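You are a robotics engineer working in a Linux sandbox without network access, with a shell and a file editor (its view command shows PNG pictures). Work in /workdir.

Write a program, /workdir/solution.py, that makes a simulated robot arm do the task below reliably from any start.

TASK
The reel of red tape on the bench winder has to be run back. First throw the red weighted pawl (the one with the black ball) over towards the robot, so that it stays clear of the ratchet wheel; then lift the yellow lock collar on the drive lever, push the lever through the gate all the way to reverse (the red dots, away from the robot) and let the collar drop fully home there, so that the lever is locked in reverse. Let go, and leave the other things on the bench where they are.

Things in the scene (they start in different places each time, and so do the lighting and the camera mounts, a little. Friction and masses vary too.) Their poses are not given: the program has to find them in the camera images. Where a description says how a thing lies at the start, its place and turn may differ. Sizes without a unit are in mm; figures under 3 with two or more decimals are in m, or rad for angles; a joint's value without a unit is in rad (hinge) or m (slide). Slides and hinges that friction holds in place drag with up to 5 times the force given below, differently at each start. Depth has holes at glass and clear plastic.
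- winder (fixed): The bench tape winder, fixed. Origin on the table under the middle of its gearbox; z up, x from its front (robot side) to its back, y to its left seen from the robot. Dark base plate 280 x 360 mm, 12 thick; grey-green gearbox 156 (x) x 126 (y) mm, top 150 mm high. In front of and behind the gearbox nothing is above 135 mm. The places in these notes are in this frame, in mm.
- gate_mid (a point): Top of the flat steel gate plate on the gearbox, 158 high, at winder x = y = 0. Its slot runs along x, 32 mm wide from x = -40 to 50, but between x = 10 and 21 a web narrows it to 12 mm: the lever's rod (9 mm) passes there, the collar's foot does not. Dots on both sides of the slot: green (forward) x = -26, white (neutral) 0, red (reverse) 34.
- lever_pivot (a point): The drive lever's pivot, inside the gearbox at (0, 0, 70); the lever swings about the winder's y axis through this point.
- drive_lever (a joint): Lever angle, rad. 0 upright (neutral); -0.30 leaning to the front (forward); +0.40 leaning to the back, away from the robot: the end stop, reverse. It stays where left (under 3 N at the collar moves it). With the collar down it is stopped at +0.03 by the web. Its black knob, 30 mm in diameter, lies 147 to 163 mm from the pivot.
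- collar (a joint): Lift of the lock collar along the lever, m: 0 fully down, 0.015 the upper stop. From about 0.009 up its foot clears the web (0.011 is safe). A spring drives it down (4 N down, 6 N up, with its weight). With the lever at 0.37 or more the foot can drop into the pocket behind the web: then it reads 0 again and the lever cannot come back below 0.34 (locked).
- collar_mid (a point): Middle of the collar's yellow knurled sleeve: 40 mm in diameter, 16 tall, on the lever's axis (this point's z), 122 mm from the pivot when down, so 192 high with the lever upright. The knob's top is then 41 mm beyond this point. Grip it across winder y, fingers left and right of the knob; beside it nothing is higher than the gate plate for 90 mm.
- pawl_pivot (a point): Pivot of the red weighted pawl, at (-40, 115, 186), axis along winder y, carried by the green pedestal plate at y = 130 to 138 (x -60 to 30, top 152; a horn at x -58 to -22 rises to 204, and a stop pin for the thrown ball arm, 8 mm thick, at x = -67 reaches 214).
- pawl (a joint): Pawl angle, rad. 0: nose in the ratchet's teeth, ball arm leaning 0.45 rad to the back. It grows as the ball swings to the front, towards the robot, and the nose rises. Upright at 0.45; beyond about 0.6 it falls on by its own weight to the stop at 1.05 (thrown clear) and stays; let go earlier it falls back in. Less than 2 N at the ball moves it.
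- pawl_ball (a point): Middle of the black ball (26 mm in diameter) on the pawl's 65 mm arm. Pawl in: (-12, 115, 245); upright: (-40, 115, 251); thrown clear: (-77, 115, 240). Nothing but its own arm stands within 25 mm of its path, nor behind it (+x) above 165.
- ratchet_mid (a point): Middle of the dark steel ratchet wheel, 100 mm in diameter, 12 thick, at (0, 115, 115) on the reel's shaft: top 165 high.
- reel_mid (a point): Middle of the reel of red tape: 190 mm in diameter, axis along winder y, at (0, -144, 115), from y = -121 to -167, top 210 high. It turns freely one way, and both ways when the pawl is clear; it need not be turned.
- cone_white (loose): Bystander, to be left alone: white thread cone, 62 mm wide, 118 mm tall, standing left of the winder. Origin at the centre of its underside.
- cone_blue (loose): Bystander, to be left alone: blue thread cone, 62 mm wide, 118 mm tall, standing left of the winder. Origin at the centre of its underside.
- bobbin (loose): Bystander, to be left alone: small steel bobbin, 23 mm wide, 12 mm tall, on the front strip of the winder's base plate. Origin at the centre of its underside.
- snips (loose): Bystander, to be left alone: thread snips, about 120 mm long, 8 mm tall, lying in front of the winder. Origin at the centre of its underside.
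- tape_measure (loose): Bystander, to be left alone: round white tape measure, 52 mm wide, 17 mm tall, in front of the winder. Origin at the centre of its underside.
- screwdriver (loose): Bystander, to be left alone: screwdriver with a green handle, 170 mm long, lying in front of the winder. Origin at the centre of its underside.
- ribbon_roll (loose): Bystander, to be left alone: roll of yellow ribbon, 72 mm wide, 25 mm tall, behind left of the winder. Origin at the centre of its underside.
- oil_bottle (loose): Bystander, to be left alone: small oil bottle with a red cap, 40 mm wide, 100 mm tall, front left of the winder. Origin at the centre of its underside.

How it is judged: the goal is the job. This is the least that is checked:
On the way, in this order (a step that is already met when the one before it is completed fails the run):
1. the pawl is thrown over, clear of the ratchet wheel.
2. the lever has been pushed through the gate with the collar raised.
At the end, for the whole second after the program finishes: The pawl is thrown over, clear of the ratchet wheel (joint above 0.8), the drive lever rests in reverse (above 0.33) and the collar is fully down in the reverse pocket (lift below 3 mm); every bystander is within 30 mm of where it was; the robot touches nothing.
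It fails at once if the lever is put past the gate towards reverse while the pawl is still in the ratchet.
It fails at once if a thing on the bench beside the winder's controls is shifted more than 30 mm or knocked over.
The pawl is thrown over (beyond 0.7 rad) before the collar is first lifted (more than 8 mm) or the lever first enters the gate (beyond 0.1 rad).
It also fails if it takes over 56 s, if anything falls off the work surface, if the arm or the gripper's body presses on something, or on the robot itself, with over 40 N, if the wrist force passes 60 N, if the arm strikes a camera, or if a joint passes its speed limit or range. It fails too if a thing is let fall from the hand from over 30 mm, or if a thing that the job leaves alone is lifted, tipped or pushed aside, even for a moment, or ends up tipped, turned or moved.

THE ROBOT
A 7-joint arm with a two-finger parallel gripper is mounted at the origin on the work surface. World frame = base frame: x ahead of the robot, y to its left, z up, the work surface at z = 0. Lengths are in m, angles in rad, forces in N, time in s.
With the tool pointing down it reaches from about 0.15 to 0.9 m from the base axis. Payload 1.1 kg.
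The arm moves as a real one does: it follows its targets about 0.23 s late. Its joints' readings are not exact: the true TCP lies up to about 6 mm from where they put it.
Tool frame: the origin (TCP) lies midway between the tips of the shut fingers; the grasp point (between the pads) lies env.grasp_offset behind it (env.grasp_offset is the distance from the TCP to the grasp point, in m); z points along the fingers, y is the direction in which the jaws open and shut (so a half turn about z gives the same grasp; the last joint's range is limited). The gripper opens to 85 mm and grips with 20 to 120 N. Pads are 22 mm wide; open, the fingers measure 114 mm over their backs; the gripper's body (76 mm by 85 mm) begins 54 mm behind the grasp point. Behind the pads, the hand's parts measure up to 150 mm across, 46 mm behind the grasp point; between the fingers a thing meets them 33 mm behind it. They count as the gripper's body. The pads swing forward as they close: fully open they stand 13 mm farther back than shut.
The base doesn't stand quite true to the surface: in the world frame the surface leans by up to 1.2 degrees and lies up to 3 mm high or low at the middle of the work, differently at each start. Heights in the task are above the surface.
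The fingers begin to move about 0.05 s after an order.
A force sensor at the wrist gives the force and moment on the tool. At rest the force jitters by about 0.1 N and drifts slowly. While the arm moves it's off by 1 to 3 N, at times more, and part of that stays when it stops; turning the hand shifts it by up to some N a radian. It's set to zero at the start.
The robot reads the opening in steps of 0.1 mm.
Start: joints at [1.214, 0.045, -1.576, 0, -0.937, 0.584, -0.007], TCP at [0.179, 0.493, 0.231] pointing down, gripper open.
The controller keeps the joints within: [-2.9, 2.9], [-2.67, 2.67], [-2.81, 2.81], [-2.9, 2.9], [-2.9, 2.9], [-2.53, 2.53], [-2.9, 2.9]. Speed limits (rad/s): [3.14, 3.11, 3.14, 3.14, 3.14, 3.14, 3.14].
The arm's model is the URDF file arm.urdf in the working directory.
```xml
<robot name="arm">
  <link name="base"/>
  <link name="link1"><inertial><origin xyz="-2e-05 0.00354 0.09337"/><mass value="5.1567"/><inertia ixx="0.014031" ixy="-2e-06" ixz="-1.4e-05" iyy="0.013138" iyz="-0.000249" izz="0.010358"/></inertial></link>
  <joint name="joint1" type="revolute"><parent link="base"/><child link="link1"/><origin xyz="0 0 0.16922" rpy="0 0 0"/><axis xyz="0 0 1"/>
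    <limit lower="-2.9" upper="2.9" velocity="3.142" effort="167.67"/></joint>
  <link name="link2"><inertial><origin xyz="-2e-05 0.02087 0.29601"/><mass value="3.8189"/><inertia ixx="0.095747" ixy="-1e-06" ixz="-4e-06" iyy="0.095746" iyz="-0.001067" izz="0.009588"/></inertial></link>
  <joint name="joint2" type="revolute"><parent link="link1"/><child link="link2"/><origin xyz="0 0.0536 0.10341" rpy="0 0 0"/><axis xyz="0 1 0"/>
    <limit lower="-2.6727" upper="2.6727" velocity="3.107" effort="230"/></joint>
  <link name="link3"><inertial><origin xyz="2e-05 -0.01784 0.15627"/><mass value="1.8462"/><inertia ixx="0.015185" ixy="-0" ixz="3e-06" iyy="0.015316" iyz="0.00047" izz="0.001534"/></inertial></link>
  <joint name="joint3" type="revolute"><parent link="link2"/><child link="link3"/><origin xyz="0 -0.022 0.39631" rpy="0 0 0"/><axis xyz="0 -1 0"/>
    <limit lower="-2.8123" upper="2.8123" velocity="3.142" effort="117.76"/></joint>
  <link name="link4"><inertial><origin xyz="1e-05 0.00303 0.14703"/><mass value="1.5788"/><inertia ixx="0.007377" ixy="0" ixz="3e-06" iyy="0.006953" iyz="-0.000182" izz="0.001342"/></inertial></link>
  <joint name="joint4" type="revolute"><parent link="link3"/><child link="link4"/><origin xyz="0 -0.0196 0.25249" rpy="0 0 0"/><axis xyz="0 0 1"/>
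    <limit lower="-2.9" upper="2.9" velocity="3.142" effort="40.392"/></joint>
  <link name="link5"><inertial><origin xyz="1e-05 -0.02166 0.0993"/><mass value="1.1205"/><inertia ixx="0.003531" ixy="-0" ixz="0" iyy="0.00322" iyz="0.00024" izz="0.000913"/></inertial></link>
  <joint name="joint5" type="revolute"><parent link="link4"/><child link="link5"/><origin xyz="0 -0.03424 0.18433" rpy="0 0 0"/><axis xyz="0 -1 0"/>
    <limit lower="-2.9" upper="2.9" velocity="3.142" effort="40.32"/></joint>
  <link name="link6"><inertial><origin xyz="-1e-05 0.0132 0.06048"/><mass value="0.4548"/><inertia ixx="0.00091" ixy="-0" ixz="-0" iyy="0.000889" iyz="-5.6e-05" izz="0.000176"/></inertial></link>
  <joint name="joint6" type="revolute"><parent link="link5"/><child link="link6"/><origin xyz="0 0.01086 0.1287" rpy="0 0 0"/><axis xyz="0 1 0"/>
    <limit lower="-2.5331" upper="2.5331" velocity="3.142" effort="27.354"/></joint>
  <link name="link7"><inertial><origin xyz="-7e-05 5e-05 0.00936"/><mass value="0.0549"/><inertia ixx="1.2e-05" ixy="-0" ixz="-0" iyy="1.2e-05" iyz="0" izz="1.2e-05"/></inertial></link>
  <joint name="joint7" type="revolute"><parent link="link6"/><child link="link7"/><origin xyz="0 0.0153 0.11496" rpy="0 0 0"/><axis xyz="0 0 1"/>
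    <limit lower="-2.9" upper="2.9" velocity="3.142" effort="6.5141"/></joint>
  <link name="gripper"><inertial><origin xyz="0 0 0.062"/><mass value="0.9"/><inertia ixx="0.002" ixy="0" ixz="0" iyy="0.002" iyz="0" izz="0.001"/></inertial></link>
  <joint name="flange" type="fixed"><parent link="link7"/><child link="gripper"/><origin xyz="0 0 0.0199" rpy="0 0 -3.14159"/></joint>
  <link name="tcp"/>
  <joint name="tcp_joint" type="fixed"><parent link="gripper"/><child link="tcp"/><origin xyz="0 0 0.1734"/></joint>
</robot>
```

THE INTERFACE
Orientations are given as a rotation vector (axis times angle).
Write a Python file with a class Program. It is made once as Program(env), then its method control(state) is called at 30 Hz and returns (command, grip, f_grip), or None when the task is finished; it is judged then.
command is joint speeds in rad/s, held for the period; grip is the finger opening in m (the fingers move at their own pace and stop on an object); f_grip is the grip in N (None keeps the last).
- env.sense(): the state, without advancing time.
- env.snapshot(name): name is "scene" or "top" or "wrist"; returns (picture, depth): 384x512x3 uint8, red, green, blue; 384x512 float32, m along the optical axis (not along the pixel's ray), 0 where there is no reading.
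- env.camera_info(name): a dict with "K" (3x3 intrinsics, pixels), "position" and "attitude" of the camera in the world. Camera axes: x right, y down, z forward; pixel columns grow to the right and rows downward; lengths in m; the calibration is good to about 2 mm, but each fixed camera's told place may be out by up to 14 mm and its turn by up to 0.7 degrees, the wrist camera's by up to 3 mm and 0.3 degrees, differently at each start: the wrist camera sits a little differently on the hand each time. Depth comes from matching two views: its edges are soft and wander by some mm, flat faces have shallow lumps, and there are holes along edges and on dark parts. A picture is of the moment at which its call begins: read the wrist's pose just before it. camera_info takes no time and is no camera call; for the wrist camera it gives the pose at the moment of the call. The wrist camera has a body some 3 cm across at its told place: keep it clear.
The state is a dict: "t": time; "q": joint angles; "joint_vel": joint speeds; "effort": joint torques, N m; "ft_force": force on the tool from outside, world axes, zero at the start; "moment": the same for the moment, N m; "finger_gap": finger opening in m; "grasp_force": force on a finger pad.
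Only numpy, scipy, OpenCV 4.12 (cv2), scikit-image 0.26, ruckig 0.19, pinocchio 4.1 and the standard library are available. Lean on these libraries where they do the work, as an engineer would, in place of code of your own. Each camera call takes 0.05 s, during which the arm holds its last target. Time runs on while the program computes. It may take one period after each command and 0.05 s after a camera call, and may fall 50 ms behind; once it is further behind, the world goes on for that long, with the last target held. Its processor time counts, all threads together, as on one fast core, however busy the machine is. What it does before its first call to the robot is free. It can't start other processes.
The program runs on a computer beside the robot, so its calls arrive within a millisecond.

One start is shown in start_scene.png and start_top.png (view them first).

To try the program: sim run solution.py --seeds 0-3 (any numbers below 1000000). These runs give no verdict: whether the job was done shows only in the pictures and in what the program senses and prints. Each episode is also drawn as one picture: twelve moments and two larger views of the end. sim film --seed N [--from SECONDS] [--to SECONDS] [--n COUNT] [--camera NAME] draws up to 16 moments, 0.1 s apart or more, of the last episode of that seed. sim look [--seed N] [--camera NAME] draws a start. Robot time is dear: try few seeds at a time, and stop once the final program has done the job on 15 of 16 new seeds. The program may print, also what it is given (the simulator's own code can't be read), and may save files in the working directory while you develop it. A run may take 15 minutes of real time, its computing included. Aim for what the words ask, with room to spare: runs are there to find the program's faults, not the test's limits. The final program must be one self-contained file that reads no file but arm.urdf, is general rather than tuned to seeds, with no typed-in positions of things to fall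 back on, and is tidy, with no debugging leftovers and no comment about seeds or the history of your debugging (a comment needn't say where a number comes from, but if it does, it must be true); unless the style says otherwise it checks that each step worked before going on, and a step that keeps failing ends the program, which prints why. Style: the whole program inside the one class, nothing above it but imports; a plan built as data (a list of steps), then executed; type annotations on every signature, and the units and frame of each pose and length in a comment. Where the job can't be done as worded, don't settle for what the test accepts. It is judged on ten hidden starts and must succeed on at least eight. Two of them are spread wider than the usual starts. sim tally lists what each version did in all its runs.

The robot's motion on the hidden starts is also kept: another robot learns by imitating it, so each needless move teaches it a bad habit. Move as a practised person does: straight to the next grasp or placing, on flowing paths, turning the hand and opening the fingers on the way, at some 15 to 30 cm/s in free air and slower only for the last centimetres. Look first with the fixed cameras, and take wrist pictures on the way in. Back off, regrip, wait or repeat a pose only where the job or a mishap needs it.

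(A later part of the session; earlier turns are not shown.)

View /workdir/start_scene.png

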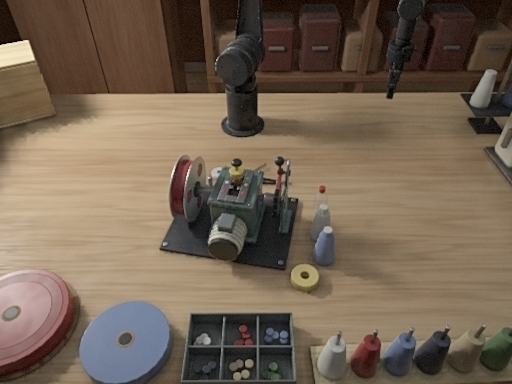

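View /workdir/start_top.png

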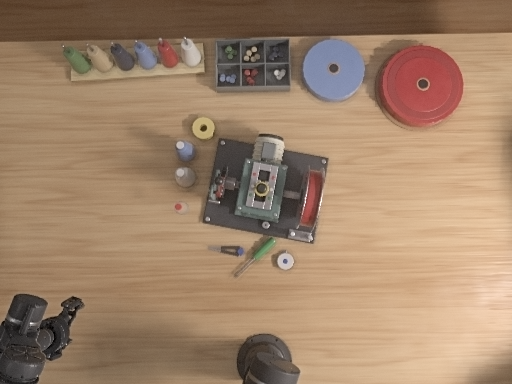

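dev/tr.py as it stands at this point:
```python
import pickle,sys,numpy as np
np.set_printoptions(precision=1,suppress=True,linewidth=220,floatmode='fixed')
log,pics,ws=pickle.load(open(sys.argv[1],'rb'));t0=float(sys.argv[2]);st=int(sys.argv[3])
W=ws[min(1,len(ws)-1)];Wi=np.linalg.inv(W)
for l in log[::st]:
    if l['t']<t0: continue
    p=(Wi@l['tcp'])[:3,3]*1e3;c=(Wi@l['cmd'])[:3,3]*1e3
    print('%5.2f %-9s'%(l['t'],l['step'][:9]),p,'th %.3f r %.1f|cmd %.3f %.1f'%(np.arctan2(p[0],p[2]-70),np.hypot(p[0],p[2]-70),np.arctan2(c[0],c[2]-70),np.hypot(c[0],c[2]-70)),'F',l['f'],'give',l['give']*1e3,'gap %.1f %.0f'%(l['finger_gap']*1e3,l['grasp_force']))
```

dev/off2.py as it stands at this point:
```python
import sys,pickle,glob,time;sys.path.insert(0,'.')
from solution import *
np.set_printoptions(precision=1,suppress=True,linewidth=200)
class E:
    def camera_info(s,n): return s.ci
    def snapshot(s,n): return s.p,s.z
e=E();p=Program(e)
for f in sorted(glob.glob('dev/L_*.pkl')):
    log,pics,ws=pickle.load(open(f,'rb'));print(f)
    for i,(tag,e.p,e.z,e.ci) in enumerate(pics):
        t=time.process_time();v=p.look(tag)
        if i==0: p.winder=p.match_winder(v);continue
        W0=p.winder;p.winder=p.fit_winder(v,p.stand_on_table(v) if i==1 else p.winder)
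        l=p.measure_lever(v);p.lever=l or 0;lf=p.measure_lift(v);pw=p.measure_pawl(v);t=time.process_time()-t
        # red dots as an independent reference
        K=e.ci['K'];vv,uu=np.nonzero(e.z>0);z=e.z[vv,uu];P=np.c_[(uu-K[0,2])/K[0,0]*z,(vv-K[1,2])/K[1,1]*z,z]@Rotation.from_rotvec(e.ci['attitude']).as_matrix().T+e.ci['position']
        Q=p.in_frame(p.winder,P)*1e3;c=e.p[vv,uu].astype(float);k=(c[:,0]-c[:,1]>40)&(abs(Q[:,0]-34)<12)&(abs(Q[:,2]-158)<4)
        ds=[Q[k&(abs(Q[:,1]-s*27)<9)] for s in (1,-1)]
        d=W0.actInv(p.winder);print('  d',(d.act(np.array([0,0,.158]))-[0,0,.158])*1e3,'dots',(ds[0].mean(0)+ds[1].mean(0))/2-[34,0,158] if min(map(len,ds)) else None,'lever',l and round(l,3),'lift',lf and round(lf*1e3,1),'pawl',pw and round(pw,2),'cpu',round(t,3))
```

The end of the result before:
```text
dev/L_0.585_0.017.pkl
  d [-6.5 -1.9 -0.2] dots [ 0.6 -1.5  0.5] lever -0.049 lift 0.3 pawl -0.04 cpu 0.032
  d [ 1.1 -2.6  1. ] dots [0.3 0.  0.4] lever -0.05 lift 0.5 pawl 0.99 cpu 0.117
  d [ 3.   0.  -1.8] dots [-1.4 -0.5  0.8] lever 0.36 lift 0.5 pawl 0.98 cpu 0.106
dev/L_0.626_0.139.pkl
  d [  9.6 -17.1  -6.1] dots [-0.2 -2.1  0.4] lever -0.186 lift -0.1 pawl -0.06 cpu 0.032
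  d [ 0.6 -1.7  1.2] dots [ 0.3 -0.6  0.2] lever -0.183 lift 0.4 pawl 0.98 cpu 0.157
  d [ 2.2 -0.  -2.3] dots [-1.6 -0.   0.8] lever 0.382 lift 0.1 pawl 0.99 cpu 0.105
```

```bash
cd /workdir; rm dev/L_*; sim run dev/run.py --seeds 0-3; for f in $(ls -t dev/L_*|head -2); do echo $f; python dev/tr.py $f 5.8 3; done; OMP_NUM_THREADS=1 OPENBLAS_NUM_THREADS=1 python dev/off2.py
```

```text
seed 0: ran (12.57 s)
  peaks (forces smoothed over 0.04 s; joint_speed as a share of its limit): {'wrist_N': 20.32, 'joint_speed': 0.21}
  printed:
    t 2.48 fit [0.58  0.023 0.   ] yaw -0.38 d [-7.1  0.4  0.1] [0.015 0.006 0.022]
       lever -0.057 pawl -0.03000000000000004
    t 5.13 fit [0.579 0.02  0.001] yaw -0.39 d [ 0.9 -2.6  0.8] [-0.    0.   -0.01]
       lever -0.05 pawl 0.9699999999999994
    t 11.22 fit [ 0.582  0.019 -0.001] yaw -0.39 d [ 3.1 -0.  -2. ] [-0.     0.    -0.007]
       lever 0.402 pawl 0.9699999999999994
    Locked in reverse: lever at 0.40 rad, collar lift 0.4 mm.
    log 0.582_0.019
seed 1: ran (11.9 s)
  peaks (forces smoothed over 0.04 s; joint_speed as a share of its limit): {'wrist_N': 21.67, 'joint_speed': 0.26}
  printed:
    t 2.12 fit [ 0.619  0.141 -0.006] yaw 0.11 d [  6.8 -16.7  -6.1] [ 0.003  0.017 -0.039]
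       lever -0.186 pawl -0.060000000000000026
    t 4.80 fit [ 0.62   0.139 -0.005] yaw 0.12 d [ 0.4 -1.7  1. ] [-0.     0.     0.004]
       lever -0.181 pawl 0.9699999999999994
    t 10.55 fit [ 0.622  0.139 -0.007] yaw 0.11 d [ 2.4  0.1 -2.2] [-0.     0.    -0.003]
       lever 0.403 pawl 0.9499999999999994
    Locked in reverse: lever at 0.40 rad, collar lift 0.2 mm.
    log 0.622_0.139
seed 2: ran (12.73 s)
  peaks (forces smoothed over 0.04 s; joint_speed as a share of its limit): {'wrist_N': 20.7, 'joint_speed': 0.23}
  printed:
    t 2.75 fit [ 0.57  -0.108 -0.006] yaw -0.32 d [-7.4 -2.  -5.6] [ 0.013 -0.    -0.02 ]
       lever -0.252 pawl -0.040000000000000036
    t 5.43 fit [ 0.57  -0.11  -0.005] yaw -0.32 d [ 0.8 -2.3  0.5] [ 0.     0.    -0.001]
       lever -0.26 pawl 0.9699999999999994
    t 11.38 fit [ 0.573 -0.11  -0.007] yaw -0.32 d [ 2.9  0.6 -2.2] [0. 0. 0.]
       lever 0.403 pawl 0.9599999999999994
    Locked in reverse: lever at 0.40 rad, collar lift 0.4 mm.
    log 0.573_-0.110
seed 3: ran (12.43 s)
  peaks (forces smoothed over 0.04 s; joint_speed as a share of its limit): {'wrist_N': 22.56, 'joint_speed': 0.22}
  printed:
    t 2.62 fit [ 0.545 -0.139 -0.005] yaw 0.03 d [ 7.5  8.2 -4.7] [ 0.006 -0.019 -0.07 ]
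       lever -0.227 pawl -0.060000000000000026
    t 5.27 fit [ 0.545 -0.142 -0.004] yaw 0.03 d [ 0.3 -3.3  1. ] [0.    0.    0.004]
       lever -0.236 pawl 0.9699999999999994
    t 11.08 fit [ 0.548 -0.141 -0.007] yaw 0.03 d [ 3.4  1.  -3.7] [ 0.     0.    -0.007]
       lever 0.406 pawl 0.9899999999999994
    Locked in reverse: lever at 0.41 rad, collar lift 0.3 mm.
    log 0.548_-0.141
seed 0 drawn, picture: /workdir/pics/film_13_0.png
seed 1 drawn, picture: /workdir/pics/film_13_1.png
seed 2 drawn, picture: /workdir/pics/film_13_2.png
seed 3 drawn, picture: /workdir/pics/film_13_3.png
4 run
dev/L_0.573_-0.110.pkl
 5.85 grip the  [-38.8   3.5 215.0] th -0.262 r 150.1|cmd -0.270 127.6 F [-0.4 -1.3  0.4] give [0.0 0.0 0.0] gap 68.0 0
 5.95 grip the  [-36.7   2.7 206.4] th -0.263 r 141.3|cmd -0.270 119.5 F [-0.9 -0.6 -0.3] give [0.0 0.0 0.0] gap 68.0 0
 6.05 grip the  [-34.6   1.9 197.9] th -0.264 r 132.5|cmd -0.261 116.1 F [-1.3 -0.4  1.4] give [0.0 0.0 0.0] gap 68.0 0
 6.15 grip the  [-32.7   1.1 190.5] th -0.265 r 124.8|cmd -0.260 116.0 F [-0.7  0.3 -0.2] give [0.0 0.0 0.0] gap 68.0 0
 6.25 grip the  [-31.2   0.5 186.0] th -0.263 r 120.1|cmd -0.260 116.0 F [ 0.1 -1.1 -0.3] give [0.0 0.0 0.0] gap 62.2 0
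 6.35 grip the  [-30.2   0.2 184.2] th -0.258 r 118.1|cmd -0.260 116.0 F [-0.3  0.7  0.1] give [0.0 0.0 0.0] gap 56.1 0
 6.45 grip the  [-29.6   0.2 183.7] th -0.254 r 117.5|cmd -0.260 116.0 F [-0.1  0.2  0.3] give [0.0 0.0 0.0] gap 45.3 0
 6.55 lift the  [-29.4   0.2 183.7] th -0.253 r 117.5|cmd -0.260 117.7 F [-1.9  2.0  8.0] give [0.0 0.0 1.5] gap 39.0 23
 6.65 lift the  [-29.4   0.2 183.7] th -0.253 r 117.5|cmd -0.260 120.1 F [-2.0  1.8  8.4] give [0.0 0.0 1.5] gap 39.0 23
 6.75 lift the  [-29.4   0.2 183.7] th -0.253 r 117.5|cmd -0.260 124.8 F [-2.0  2.0  8.6] give [0.0 0.0 1.5] gap 39.0 23
 6.85 lift the  [-29.4   0.2 183.8] th -0.253 r 117.6|cmd -0.260 129.6 F [-1.5  2.0  2.5] give [0.0 0.0 1.5] gap 39.0 23
 6.95 lift the  [-30.7   0.1 185.0] th -0.261 r 119.1|cmd -0.260 132.2 F [ 0.9  5.2 -4.3] give [0.0 0.1 1.5] gap 39.0 22
 7.05 lift the  [-32.6  -0.1 188.7] th -0.268 r 123.1|cmd -0.260 132.5 F [-0.6  9.3 -4.3] give [0.0 0.4 1.5] gap 39.0 22
 7.15 lift the  [-33.5  -0.1 191.8] th -0.268 r 126.3|cmd -0.260 132.8 F [-0.4  9.6 -4.3] give [0.0 0.8 1.8] gap 38.0 48
 7.25 lift the  [-33.9  -0.2 193.1] th -0.269 r 127.7|cmd -0.260 133.0 F [-1.5  9.7 -4.7] give [0.0 1.2 2.0] gap 38.0 48
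 7.35 lift the  [-34.1  -0.1 193.8] th -0.269 r 128.4|cmd -0.260 133.2 F [-1.2  8.0 -4.9] give [0.0 1.5 2.2] gap 38.0 48
 7.45 push to r [-34.2   0.0 194.2] th -0.269 r 128.8|cmd -0.259 133.4 F [-0.5  5.6 -5.0] give [0.0 1.7 2.4] gap 38.0 48
 7.55 push to r [-34.3   0.1 194.5] th -0.269 r 129.2|cmd -0.247 133.6 F [ 0.2  3.6 -5.2] give [0.0 1.8 2.6] gap 38.0 48
 7.65 push to r [-34.8   0.1 196.4] th -0.269 r 131.1|cmd -0.221 133.8 F [-1.8  1.7 -5.8] give [0.0 1.8 2.8] gap 38.0 48
 7.75 push to r [-34.6   0.2 198.6] th -0.263 r 133.1|cmd -0.180 133.4 F [ -1.9   2.2 -23.1] give [0.0 1.8 2.4] gap 38.0 46
 7.85 push to r [-32.3   0.4 199.1] th -0.245 r 133.0|cmd -0.127 133.1 F [ -2.6  -2.4 -21.3] give [0.0 1.8 2.1] gap 38.0 46
 7.95 push to r [-27.5   0.4 200.0] th -0.208 r 132.9|cmd -0.072 132.8 F [ -2.6  -2.5 -18.6] give [0.0 1.8 1.8] gap 38.0 47
 8.05 push to r [-21.3   0.5 201.1] th -0.161 r 132.8|cmd -0.017 132.6 F [ -1.9  -0.9 -16.1] give [0.0 1.8 1.6] gap 38.0 47
 8.15 push to r [-14.3   0.5 201.9] th -0.108 r 132.7|cmd 0.038 132.5 F [ -1.0  -2.5 -15.0] give [0.0 1.8 1.5] gap 38.0 47
 8.25 push to r [ -7.0   0.5 202.4] th -0.052 r 132.5|cmd 0.093 132.5 F [ -1.6  -0.8 -14.6] give [0.0 1.8 1.5] gap 38.0 47
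 8.35 push to r [  0.4   0.6 202.4] th 0.003 r 132.4|cmd 0.148 132.4 F [ -1.6  -0.8 -14.0] give [0.0 1.8 1.4] gap 38.0 47
 8.45 push to r [  7.7   0.7 202.1] th 0.058 r 132.3|cmd 0.203 132.3 F [  0.4  -1.9 -14.5] give [0.0 1.8 1.3] gap 38.0 47
 8.55 push to r [ 15.0   0.7 201.4] th 0.114 r 132.2|cmd 0.258 132.3 F [ -0.4  -0.2 -14.6] give [0.0 1.8 1.3] gap 38.0 47
 8.65 push to r [ 22.3   0.8 200.3] th 0.169 r 132.1|cmd 0.312 132.2 F [ -0.5  -1.2 -14.0] give [0.0 1.8 1.2] gap 38.0 47
 8.75 push to r [ 29.4   0.9 198.7] th 0.225 r 132.1|cmd 0.359 132.1 F [  0.5  -0.5 -14.9] give [0.0 1.8 1.1] gap 38.0 47
 8.85 push to r [ 36.5   0.9 196.8] th 0.280 r 132.0|cmd 0.393 132.1 F [ -1.4  -1.0 -12.7] give [0.0 1.8 1.1] gap 38.0 47
 8.95 push to r [ 42.9   1.0 194.7] th 0.331 r 131.9|cmd 0.411 132.1 F [ -1.1  -0.8 -12.5] give [0.0 1.8 1.1] gap 38.0 47
 9.05 push to r [ 47.8   1.1 192.9] th 0.371 r 131.8|cmd 0.422 132.1 F [ -0.4  -0.9 -10.2] give [0.0 1.8 1.1] gap 38.0 47
 9.15 push to r [ 51.0   1.1 191.6] th 0.397 r 131.8|cmd 0.432 132.1 F [  0.6  -1.2 -11.0] give [0.0 1.8 1.1] gap 38.0 47
 9.25 push to r [ 52.7   1.1 190.8] th 0.411 r 131.8|cmd 0.442 132.1 F [  0.0  -1.0 -13.3] give [0.0 1.8 1.1] gap 38.0 47
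 9.35 push to r [ 53.9   1.1 190.3] th 0.421 r 131.8|cmd 0.452 132.0 F [ -0.1  -0.4 -13.4] give [0.0 1.8 1.0] gap 38.0 47
 9.45 push to r [ 55.0   1.1 189.8] th 0.430 r 131.8|cmd 0.462 132.0 F [ -0.2  -0.7 -14.2] give [0.0 1.8 1.0] gap 38.0 47
 9.55 push to r [ 55.1   1.1 189.7] th 0.431 r 131.7|cmd 0.472 131.9 F [ -4.3  -0.9 -13.9] give [0.0 1.8 0.9] gap 38.0 47
 9.65 push to r [ 55.1   1.1 189.6] th 0.432 r 131.7|cmd 0.482 131.9 F [ -7.1  -1.1 -12.8] give [0.0 1.8 0.9] gap 38.0 47
 9.75 lower the [ 55.1   1.1 189.5] th 0.432 r 131.6|cmd 0.442 130.8 F [-10.6  -0.9  -9.6] give [ 0.0  1.8 -0.2] gap 38.0 47
 9.85 lower the [ 55.1   1.2 189.4] th 0.432 r 131.5|cmd 0.442 127.4 F [-9.9 -1.2 -7.1] give [ 0.0  1.8 -0.2] gap 38.0 48
 9.95 lower the [ 55.0   1.2 189.4] th 0.432 r 131.5|cmd 0.442 122.5 F [-6.8 -2.8 -5.8] give [ 0.0  1.8 -0.2] gap 38.0 48
10.05 lower the [ 54.3   1.2 187.9] th 0.432 r 129.9|cmd 0.442 117.6 F [-5.1 -2.9 -4.3] give [ 0.0  1.7 -0.2] gap 38.0 48
10.15 lower the [ 52.9   1.1 184.5] th 0.432 r 126.2|cmd 0.442 114.8 F [-3.7 -2.0 -5.1] give [ 0.0  1.7 -0.2] gap 38.0 48
10.25 lower the [ 51.2   1.1 180.7] th 0.433 r 122.0|cmd 0.442 114.4 F [-3.1 -1.3 -4.0] give [ 0.0  1.7 -0.2] gap 38.0 48
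10.35 lower the [ 49.9   1.0 177.5] th 0.434 r 118.5|cmd 0.442 114.4 F [-3.6  1.0 -4.2] give [ 0.0  1.7 -0.2] gap 38.0 48
10.45 let go    [ 49.2   1.0 175.8] th 0.435 r 116.7|cmd 0.442 114.4 F [-4.0  1.6 -3.9] give [ 0.0  1.7 -0.2] gap 38.0 48
10.55 let go    [ 51.0   1.1 175.1] th 0.452 r 116.9|cmd 0.442 114.5 F [0.3 0.8 0.1] give [ 0.0  1.7 -0.2] gap 48.8 0
10.65 let go    [ 51.1   1.1 175.3] th 0.452 r 117.0|cmd 0.441 117.0 F [-0.1  0.5  0.0] give [ 0.0  1.7 -0.2] gap 63.4 0
10.75 let go    [ 50.8   1.1 175.1] th 0.450 r 116.8|cmd 0.439 127.2 F [-0.1  0.6 -0.0] give [ 0.0  1.7 -0.2] gap 68.0 0
10.85 let go    [ 50.9   1.1 175.8] th 0.448 r 117.4|cmd 0.437 143.9 F [ 0.0 -0.2 -0.9] give [ 0.0  1.7 -0.2] gap 68.0 0
10.95 let go    [ 53.5   1.3 184.8] th 0.436 r 126.7|cmd 0.435 161.9 F [-0.2 -0.1 -0.1] give [ 0.0  1.7 -0.2] gap 68.0 0
11.05 let go    [ 59.9   2.1 198.5] th 0.436 r 141.8|cmd 0.433 179.5 F [-1.3  1.1  1.0] give [ 0.0  1.7 -0.2] gap 68.0 0
11.15 let go    [ 66.2   2.6 213.1] th 0.434 r 157.7|cmd 0.432 192.6 F [-0.9  0.9 -0.6] give [ 0.0  1.7 -0.2] gap 68.0 0
11.25 let go    [ 72.2   3.2 227.8] th 0.429 r 173.5|cmd 0.432 197.4 F [-1.2 -0.0 -0.3] give [ 0.0  1.7 -0.2] gap 68.0 0
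11.35 let go    [ 77.7   3.4 239.7] th 0.429 r 186.7|cmd 0.432 197.8 F [-0.7 -0.3 -0.6] give [ 0.0  1.7 -0.2] gap 68.0 0
dev/L_0.582_0.019.pkl
 5.85 grip the  [ -6.7   1.1 194.2] th -0.054 r 124.4|cmd -0.050 116.0 F [ 1.9 -1.2 -0.6] give [0.0 0.0 0.0] gap 68.0 0
 5.95 grip the  [ -6.2   0.4 189.8] th -0.051 r 119.9|cmd -0.050 116.0 F [ 2.5 -1.1 -0.2] give [0.0 0.0 0.0] gap 62.2 0
 6.05 grip the  [ -5.6   0.2 188.0] th -0.048 r 118.2|cmd -0.050 116.0 F [ 0.1 -0.3  0.0] give [0.0 0.0 0.0] gap 56.1 0
 6.15 grip the  [ -5.3   0.2 187.5] th -0.045 r 117.6|cmd -0.050 116.0 F [ 0.2 -0.1 -0.3] give [0.0 0.0 0.0] gap 45.3 0
 6.25 lift the  [ -5.1   0.3 187.5] th -0.044 r 117.6|cmd -0.050 117.8 F [-3.6  3.0  7.2] give [0.0 0.0 1.6] gap 38.8 23
 6.35 lift the  [ -5.1   0.3 187.5] th -0.044 r 117.6|cmd -0.050 120.2 F [-3.4  3.3  8.6] give [0.0 0.1 1.6] gap 38.8 23
 6.45 lift the  [ -5.1   0.3 187.5] th -0.044 r 117.6|cmd -0.050 124.9 F [-3.4  3.2  8.2] give [0.0 0.1 1.6] gap 38.8 23
 6.55 lift the  [ -5.2   0.3 187.5] th -0.044 r 117.7|cmd -0.050 129.7 F [-2.6  3.2  4.6] give [0.0 0.2 1.6] gap 38.8 23
 6.65 lift the  [ -5.3   0.3 188.4] th -0.045 r 118.5|cmd -0.050 132.4 F [ 1.1  5.1 -5.2] give [0.0 0.3 1.6] gap 38.8 22
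 6.75 lift the  [ -5.5   0.3 192.2] th -0.045 r 122.4|cmd -0.050 132.6 F [-0.3  5.6 -4.5] give [0.0 0.5 1.6] gap 38.8 22
 6.85 lift the  [ -5.7   0.3 195.3] th -0.046 r 125.4|cmd -0.050 132.8 F [-0.5  6.0 -4.8] give [0.0 0.7 1.8] gap 37.8 48
 6.95 lift the  [ -5.8   0.3 196.7] th -0.046 r 126.8|cmd -0.050 133.0 F [-1.2  6.0 -4.9] give [0.0 0.9 2.0] gap 37.8 48
 7.05 lift the  [ -5.8   0.3 197.3] th -0.046 r 127.5|cmd -0.050 133.2 F [-1.0  5.8 -5.3] give [0.0 1.1 2.2] gap 37.8 48
 7.15 lift the  [ -5.9   0.3 197.7] th -0.046 r 127.8|cmd -0.050 133.4 F [-1.4  6.3 -5.3] give [0.0 1.3 2.4] gap 37.8 48
 7.25 lift the  [ -5.9   0.3 198.0] th -0.046 r 128.1|cmd -0.050 133.6 F [-1.4  6.3 -5.8] give [0.0 1.5 2.6] gap 37.8 48
 7.35 lift the  [ -5.9   0.3 198.2] th -0.046 r 128.3|cmd -0.050 133.8 F [-1.2  6.6 -5.3] give [0.0 1.7 2.8] gap 37.8 48
 7.45 lift the  [ -5.9   0.3 198.4] th -0.046 r 128.5|cmd -0.050 133.9 F [-1.3  6.3 -5.6] give [0.0 2.0 2.9] gap 37.8 48
 7.55 push to r [ -5.9   0.3 198.6] th -0.046 r 128.7|cmd -0.050 134.1 F [-1.0  5.4 -5.5] give [0.0 2.2 3.1] gap 37.8 48
 7.65 push to r [ -5.9   0.4 198.8] th -0.046 r 128.9|cmd -0.042 134.3 F [-0.6  4.3 -5.7] give [0.0 2.3 3.3] gap 37.8 48
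 7.75 push to r [ -6.0   0.4 200.2] th -0.046 r 130.3|cmd -0.021 134.4 F [-1.2  4.4 -6.2] give [0.0 2.4 3.4] gap 37.8 48
 7.85 push to r [ -6.3   0.6 203.3] th -0.047 r 133.4|cmd 0.015 134.2 F [  1.7   0.3 -27.6] give [0.0 2.4 3.2] gap 37.8 46
 7.95 push to r [ -6.3   0.7 203.0] th -0.047 r 133.2|cmd 0.065 134.0 F [ -3.7  -1.7 -20.4] give [0.0 2.4 3.0] gap 37.8 46
 8.05 push to r [ -3.5   0.7 202.9] th -0.026 r 133.0|cmd 0.119 133.7 F [ -5.0  -2.3 -19.2] give [0.0 2.4 2.7] gap 37.8 47
 8.15 push to r [  2.5   0.7 202.8] th 0.019 r 132.9|cmd 0.174 133.4 F [ -5.1  -4.3 -17.4] give [0.0 2.3 2.4] gap 37.8 47
 8.25 push to r [  9.3   0.7 202.4] th 0.070 r 132.7|cmd 0.229 133.3 F [ -3.7  -4.3 -16.0] give [0.0 2.3 2.3] gap 37.8 47
 8.35 push to r [ 16.6   0.7 201.5] th 0.125 r 132.6|cmd 0.284 133.2 F [ -4.6  -5.3 -14.6] give [0.0 2.1 2.2] gap 37.8 47
 8.45 push to r [ 23.8   0.7 200.3] th 0.181 r 132.4|cmd 0.337 133.1 F [ -5.0  -4.3 -14.9] give [0.0 2.0 2.1] gap 37.8 47
 8.55 push to r [ 31.0   0.7 198.6] th 0.237 r 132.3|cmd 0.377 133.0 F [ -3.4  -4.0 -15.2] give [0.0 1.9 2.0] gap 37.8 47
 8.65 push to r [ 38.0   0.7 196.6] th 0.291 r 132.2|cmd 0.403 132.9 F [ -2.6  -5.5 -14.6] give [0.0 1.8 1.9] gap 37.8 47
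 8.75 push to r [ 43.8   0.7 194.6] th 0.338 r 132.1|cmd 0.417 132.9 F [ -2.6  -2.4 -12.3] give [0.0 1.7 1.9] gap 37.8 47
 8.85 push to r [ 47.9   0.7 193.1] th 0.372 r 132.1|cmd 0.427 132.8 F [ -3.7  -2.7 -13.5] give [0.0 1.7 1.8] gap 37.8 47
 8.95 push to r [ 50.4   0.7 192.0] th 0.392 r 132.0|cmd 0.437 132.8 F [ -4.1  -3.6 -14.0] give [0.0 1.6 1.8] gap 37.8 47
 9.05 push to r [ 52.0   0.7 191.4] th 0.405 r 132.0|cmd 0.447 132.8 F [ -3.6  -3.4 -14.6] give [0.0 1.6 1.8] gap 37.8 47
 9.15 push to r [ 53.3   0.7 190.8] th 0.415 r 132.0|cmd 0.457 132.7 F [ -3.1  -2.2 -14.8] give [0.0 1.6 1.7] gap 37.8 47
 9.25 push to r [ 54.4   0.7 190.2] th 0.425 r 132.0|cmd 0.467 132.6 F [ -3.4  -2.2 -14.8] give [0.0 1.5 1.6] gap 37.8 47
 9.35 push to r [ 55.4   0.7 189.8] th 0.433 r 131.9|cmd 0.477 132.5 F [ -4.9  -1.6 -14.7] give [0.0 1.5 1.5] gap 37.8 47
 9.45 push to r [ 55.3   0.7 189.7] th 0.433 r 131.9|cmd 0.487 132.4 F [ -8.0  -1.9 -14.1] give [0.0 1.5 1.4] gap 37.8 47
 9.55 lower the [ 55.3   0.7 189.6] th 0.433 r 131.8|cmd 0.443 131.4 F [-10.4  -1.9 -13.8] give [ 0.0  1.5 -0.2] gap 37.8 47
 9.65 lower the [ 55.3   0.7 189.5] th 0.433 r 131.7|cmd 0.443 129.0 F [-10.8  -3.3  -9.2] give [ 0.0  1.5 -0.3] gap 37.8 47
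 9.75 lower the [ 55.3   0.7 189.6] th 0.433 r 131.7|cmd 0.443 124.3 F [-7.8 -2.7 -7.0] give [ 0.0  1.4 -0.3] gap 37.8 48
 9.85 lower the [ 54.9   0.6 188.8] th 0.433 r 130.9|cmd 0.443 119.3 F [-4.9 -1.3 -5.2] give [ 0.0  1.4 -0.3] gap 37.8 48
 9.95 lower the [ 53.6   0.6 185.9] th 0.434 r 127.7|cmd 0.443 115.5 F [-3.3 -1.1 -5.5] give [ 0.0  1.4 -0.3] gap 37.8 48
10.05 lower the [ 52.0   0.5 181.9] th 0.435 r 123.4|cmd 0.443 114.6 F [-3.8 -0.4 -5.6] give [ 0.0  1.4 -0.3] gap 37.8 48
10.15 lower the [ 50.4   0.5 178.3] th 0.436 r 119.5|cmd 0.443 114.6 F [-3.1 -0.6 -5.0] give [ 0.0  1.4 -0.3] gap 37.8 48
10.25 let go    [ 49.6   0.5 176.3] th 0.436 r 117.3|cmd 0.443 114.6 F [-3.6 -2.1 -4.6] give [ 0.0  1.4 -0.3] gap 37.8 48
10.35 let go    [ 50.2   0.9 175.4] th 0.445 r 116.7|cmd 0.443 114.6 F [ 0.4 -1.3 -0.8] give [ 0.0  1.4 -0.3] gap 43.8 0
10.45 let go    [ 51.6   1.7 175.3] th 0.456 r 117.3|cmd 0.443 115.7 F [ 0.1  0.1 -0.9] give [ 0.0  1.4 -0.3] gap 58.4 0
10.55 let go    [ 50.9   1.8 175.2] th 0.451 r 116.9|cmd 0.442 123.0 F [ 0.2  0.0 -0.7] give [ 0.0  1.4 -0.3] gap 67.9 0
10.65 let go    [ 51.0   1.7 175.2] th 0.451 r 116.9|cmd 0.439 138.2 F [ 0.1 -0.3 -0.6] give [ 0.0  1.4 -0.3] gap 68.0 0
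10.75 let go    [ 52.0   1.8 180.5] th 0.440 r 122.1|cmd 0.437 156.1 F [-0.1 -1.6 -0.8] give [ 0.0  1.4 -0.3] gap 68.0 0
10.85 let go    [ 57.4   3.2 193.7] th 0.435 r 136.4|cmd 0.435 174.0 F [ 0.3 -1.4 -1.7] give [ 0.0  1.4 -0.3] gap 68.0 0
10.95 let go    [ 64.2   3.9 208.3] th 0.435 r 152.4|cmd 0.434 189.2 F [ 1.7 -0.5 -0.3] give [ 0.0  1.4 -0.3] gap 68.0 0
11.05 let go    [ 70.8   3.8 223.1] th 0.433 r 168.7|cmd 0.433 196.6 F [1.5 0.7 0.2] give [ 0.0  1.4 -0.3] gap 68.0 0
11.15 let go    [ 76.4   3.5 236.3] th 0.431 r 183.0|cmd 0.433 197.7 F [-0.2 -0.5 -1.2] give [ 0.0  1.4 -0.3] gap 68.0 0
dev/L_0.548_-0.141.pkl
  d [ 4.4  7.4 -4.8] dots [ 0.7 -1.5  0.6] lever -0.227 lift 0.6 pawl -0.06 cpu 0.044
  d [ 0.3 -3.3  1. ] dots [ 0.4 -0.7  0.3] lever -0.236 lift 0.6 pawl 0.97 cpu 0.046
  d [ 3.4  1.  -3.8] dots [-1.6 -0.7  0.5] lever 0.406 lift 0.3 pawl 0.99 cpu 0.039
dev/L_0.573_-0.110.pkl
  d [-7.5 -4.  -5.6] dots [ 1.3 -2.5  0.4] lever -0.252 lift 0.3 pawl -0.04 cpu 0.042
  d [ 0.8 -2.3  0.5] dots [ 0.8 -0.3  0.3] lever -0.26 lift 0.5 pawl 0.97 cpu 0.042
  d [ 2.9  0.6 -2.3] dots [-1.7 -0.8  0.4] lever 0.403 lift 0.4 pawl 0.96 cpu 0.036
dev/L_0.582_0.019.pkl
  d [-6.2 -2.   0.1] dots [ 0.3 -1.8  0.4] lever -0.057 lift 0.3 pawl -0.03 cpu 0.037
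  d [ 0.9 -2.6  0.7] dots [ 0.3 -0.3  0.5] lever -0.05 lift 0.6 pawl 0.97 cpu 0.031
  d [ 3.1 -0.  -2. ] dots [-1.5 -0.4  0.7] lever 0.402 lift 0.4 pawl 0.97 cpu 0.035
dev/L_0.622_0.139.pkl
  d [  9.5 -17.2  -6.1] dots [-0.1 -1.9  0.4] lever -0.186 lift -0.2 pawl -0.06 cpu 0.038
  d [ 0.4 -1.7  1. ] dots [ 0.6 -0.5  0.4] lever -0.181 lift 0.1 pawl 0.97 cpu 0.036
  d [ 2.4  0.1 -2.2] dots [-1.8 -0.3  0.8] lever 0.403 lift 0.2 pawl 0.95 cpu 0.034
```

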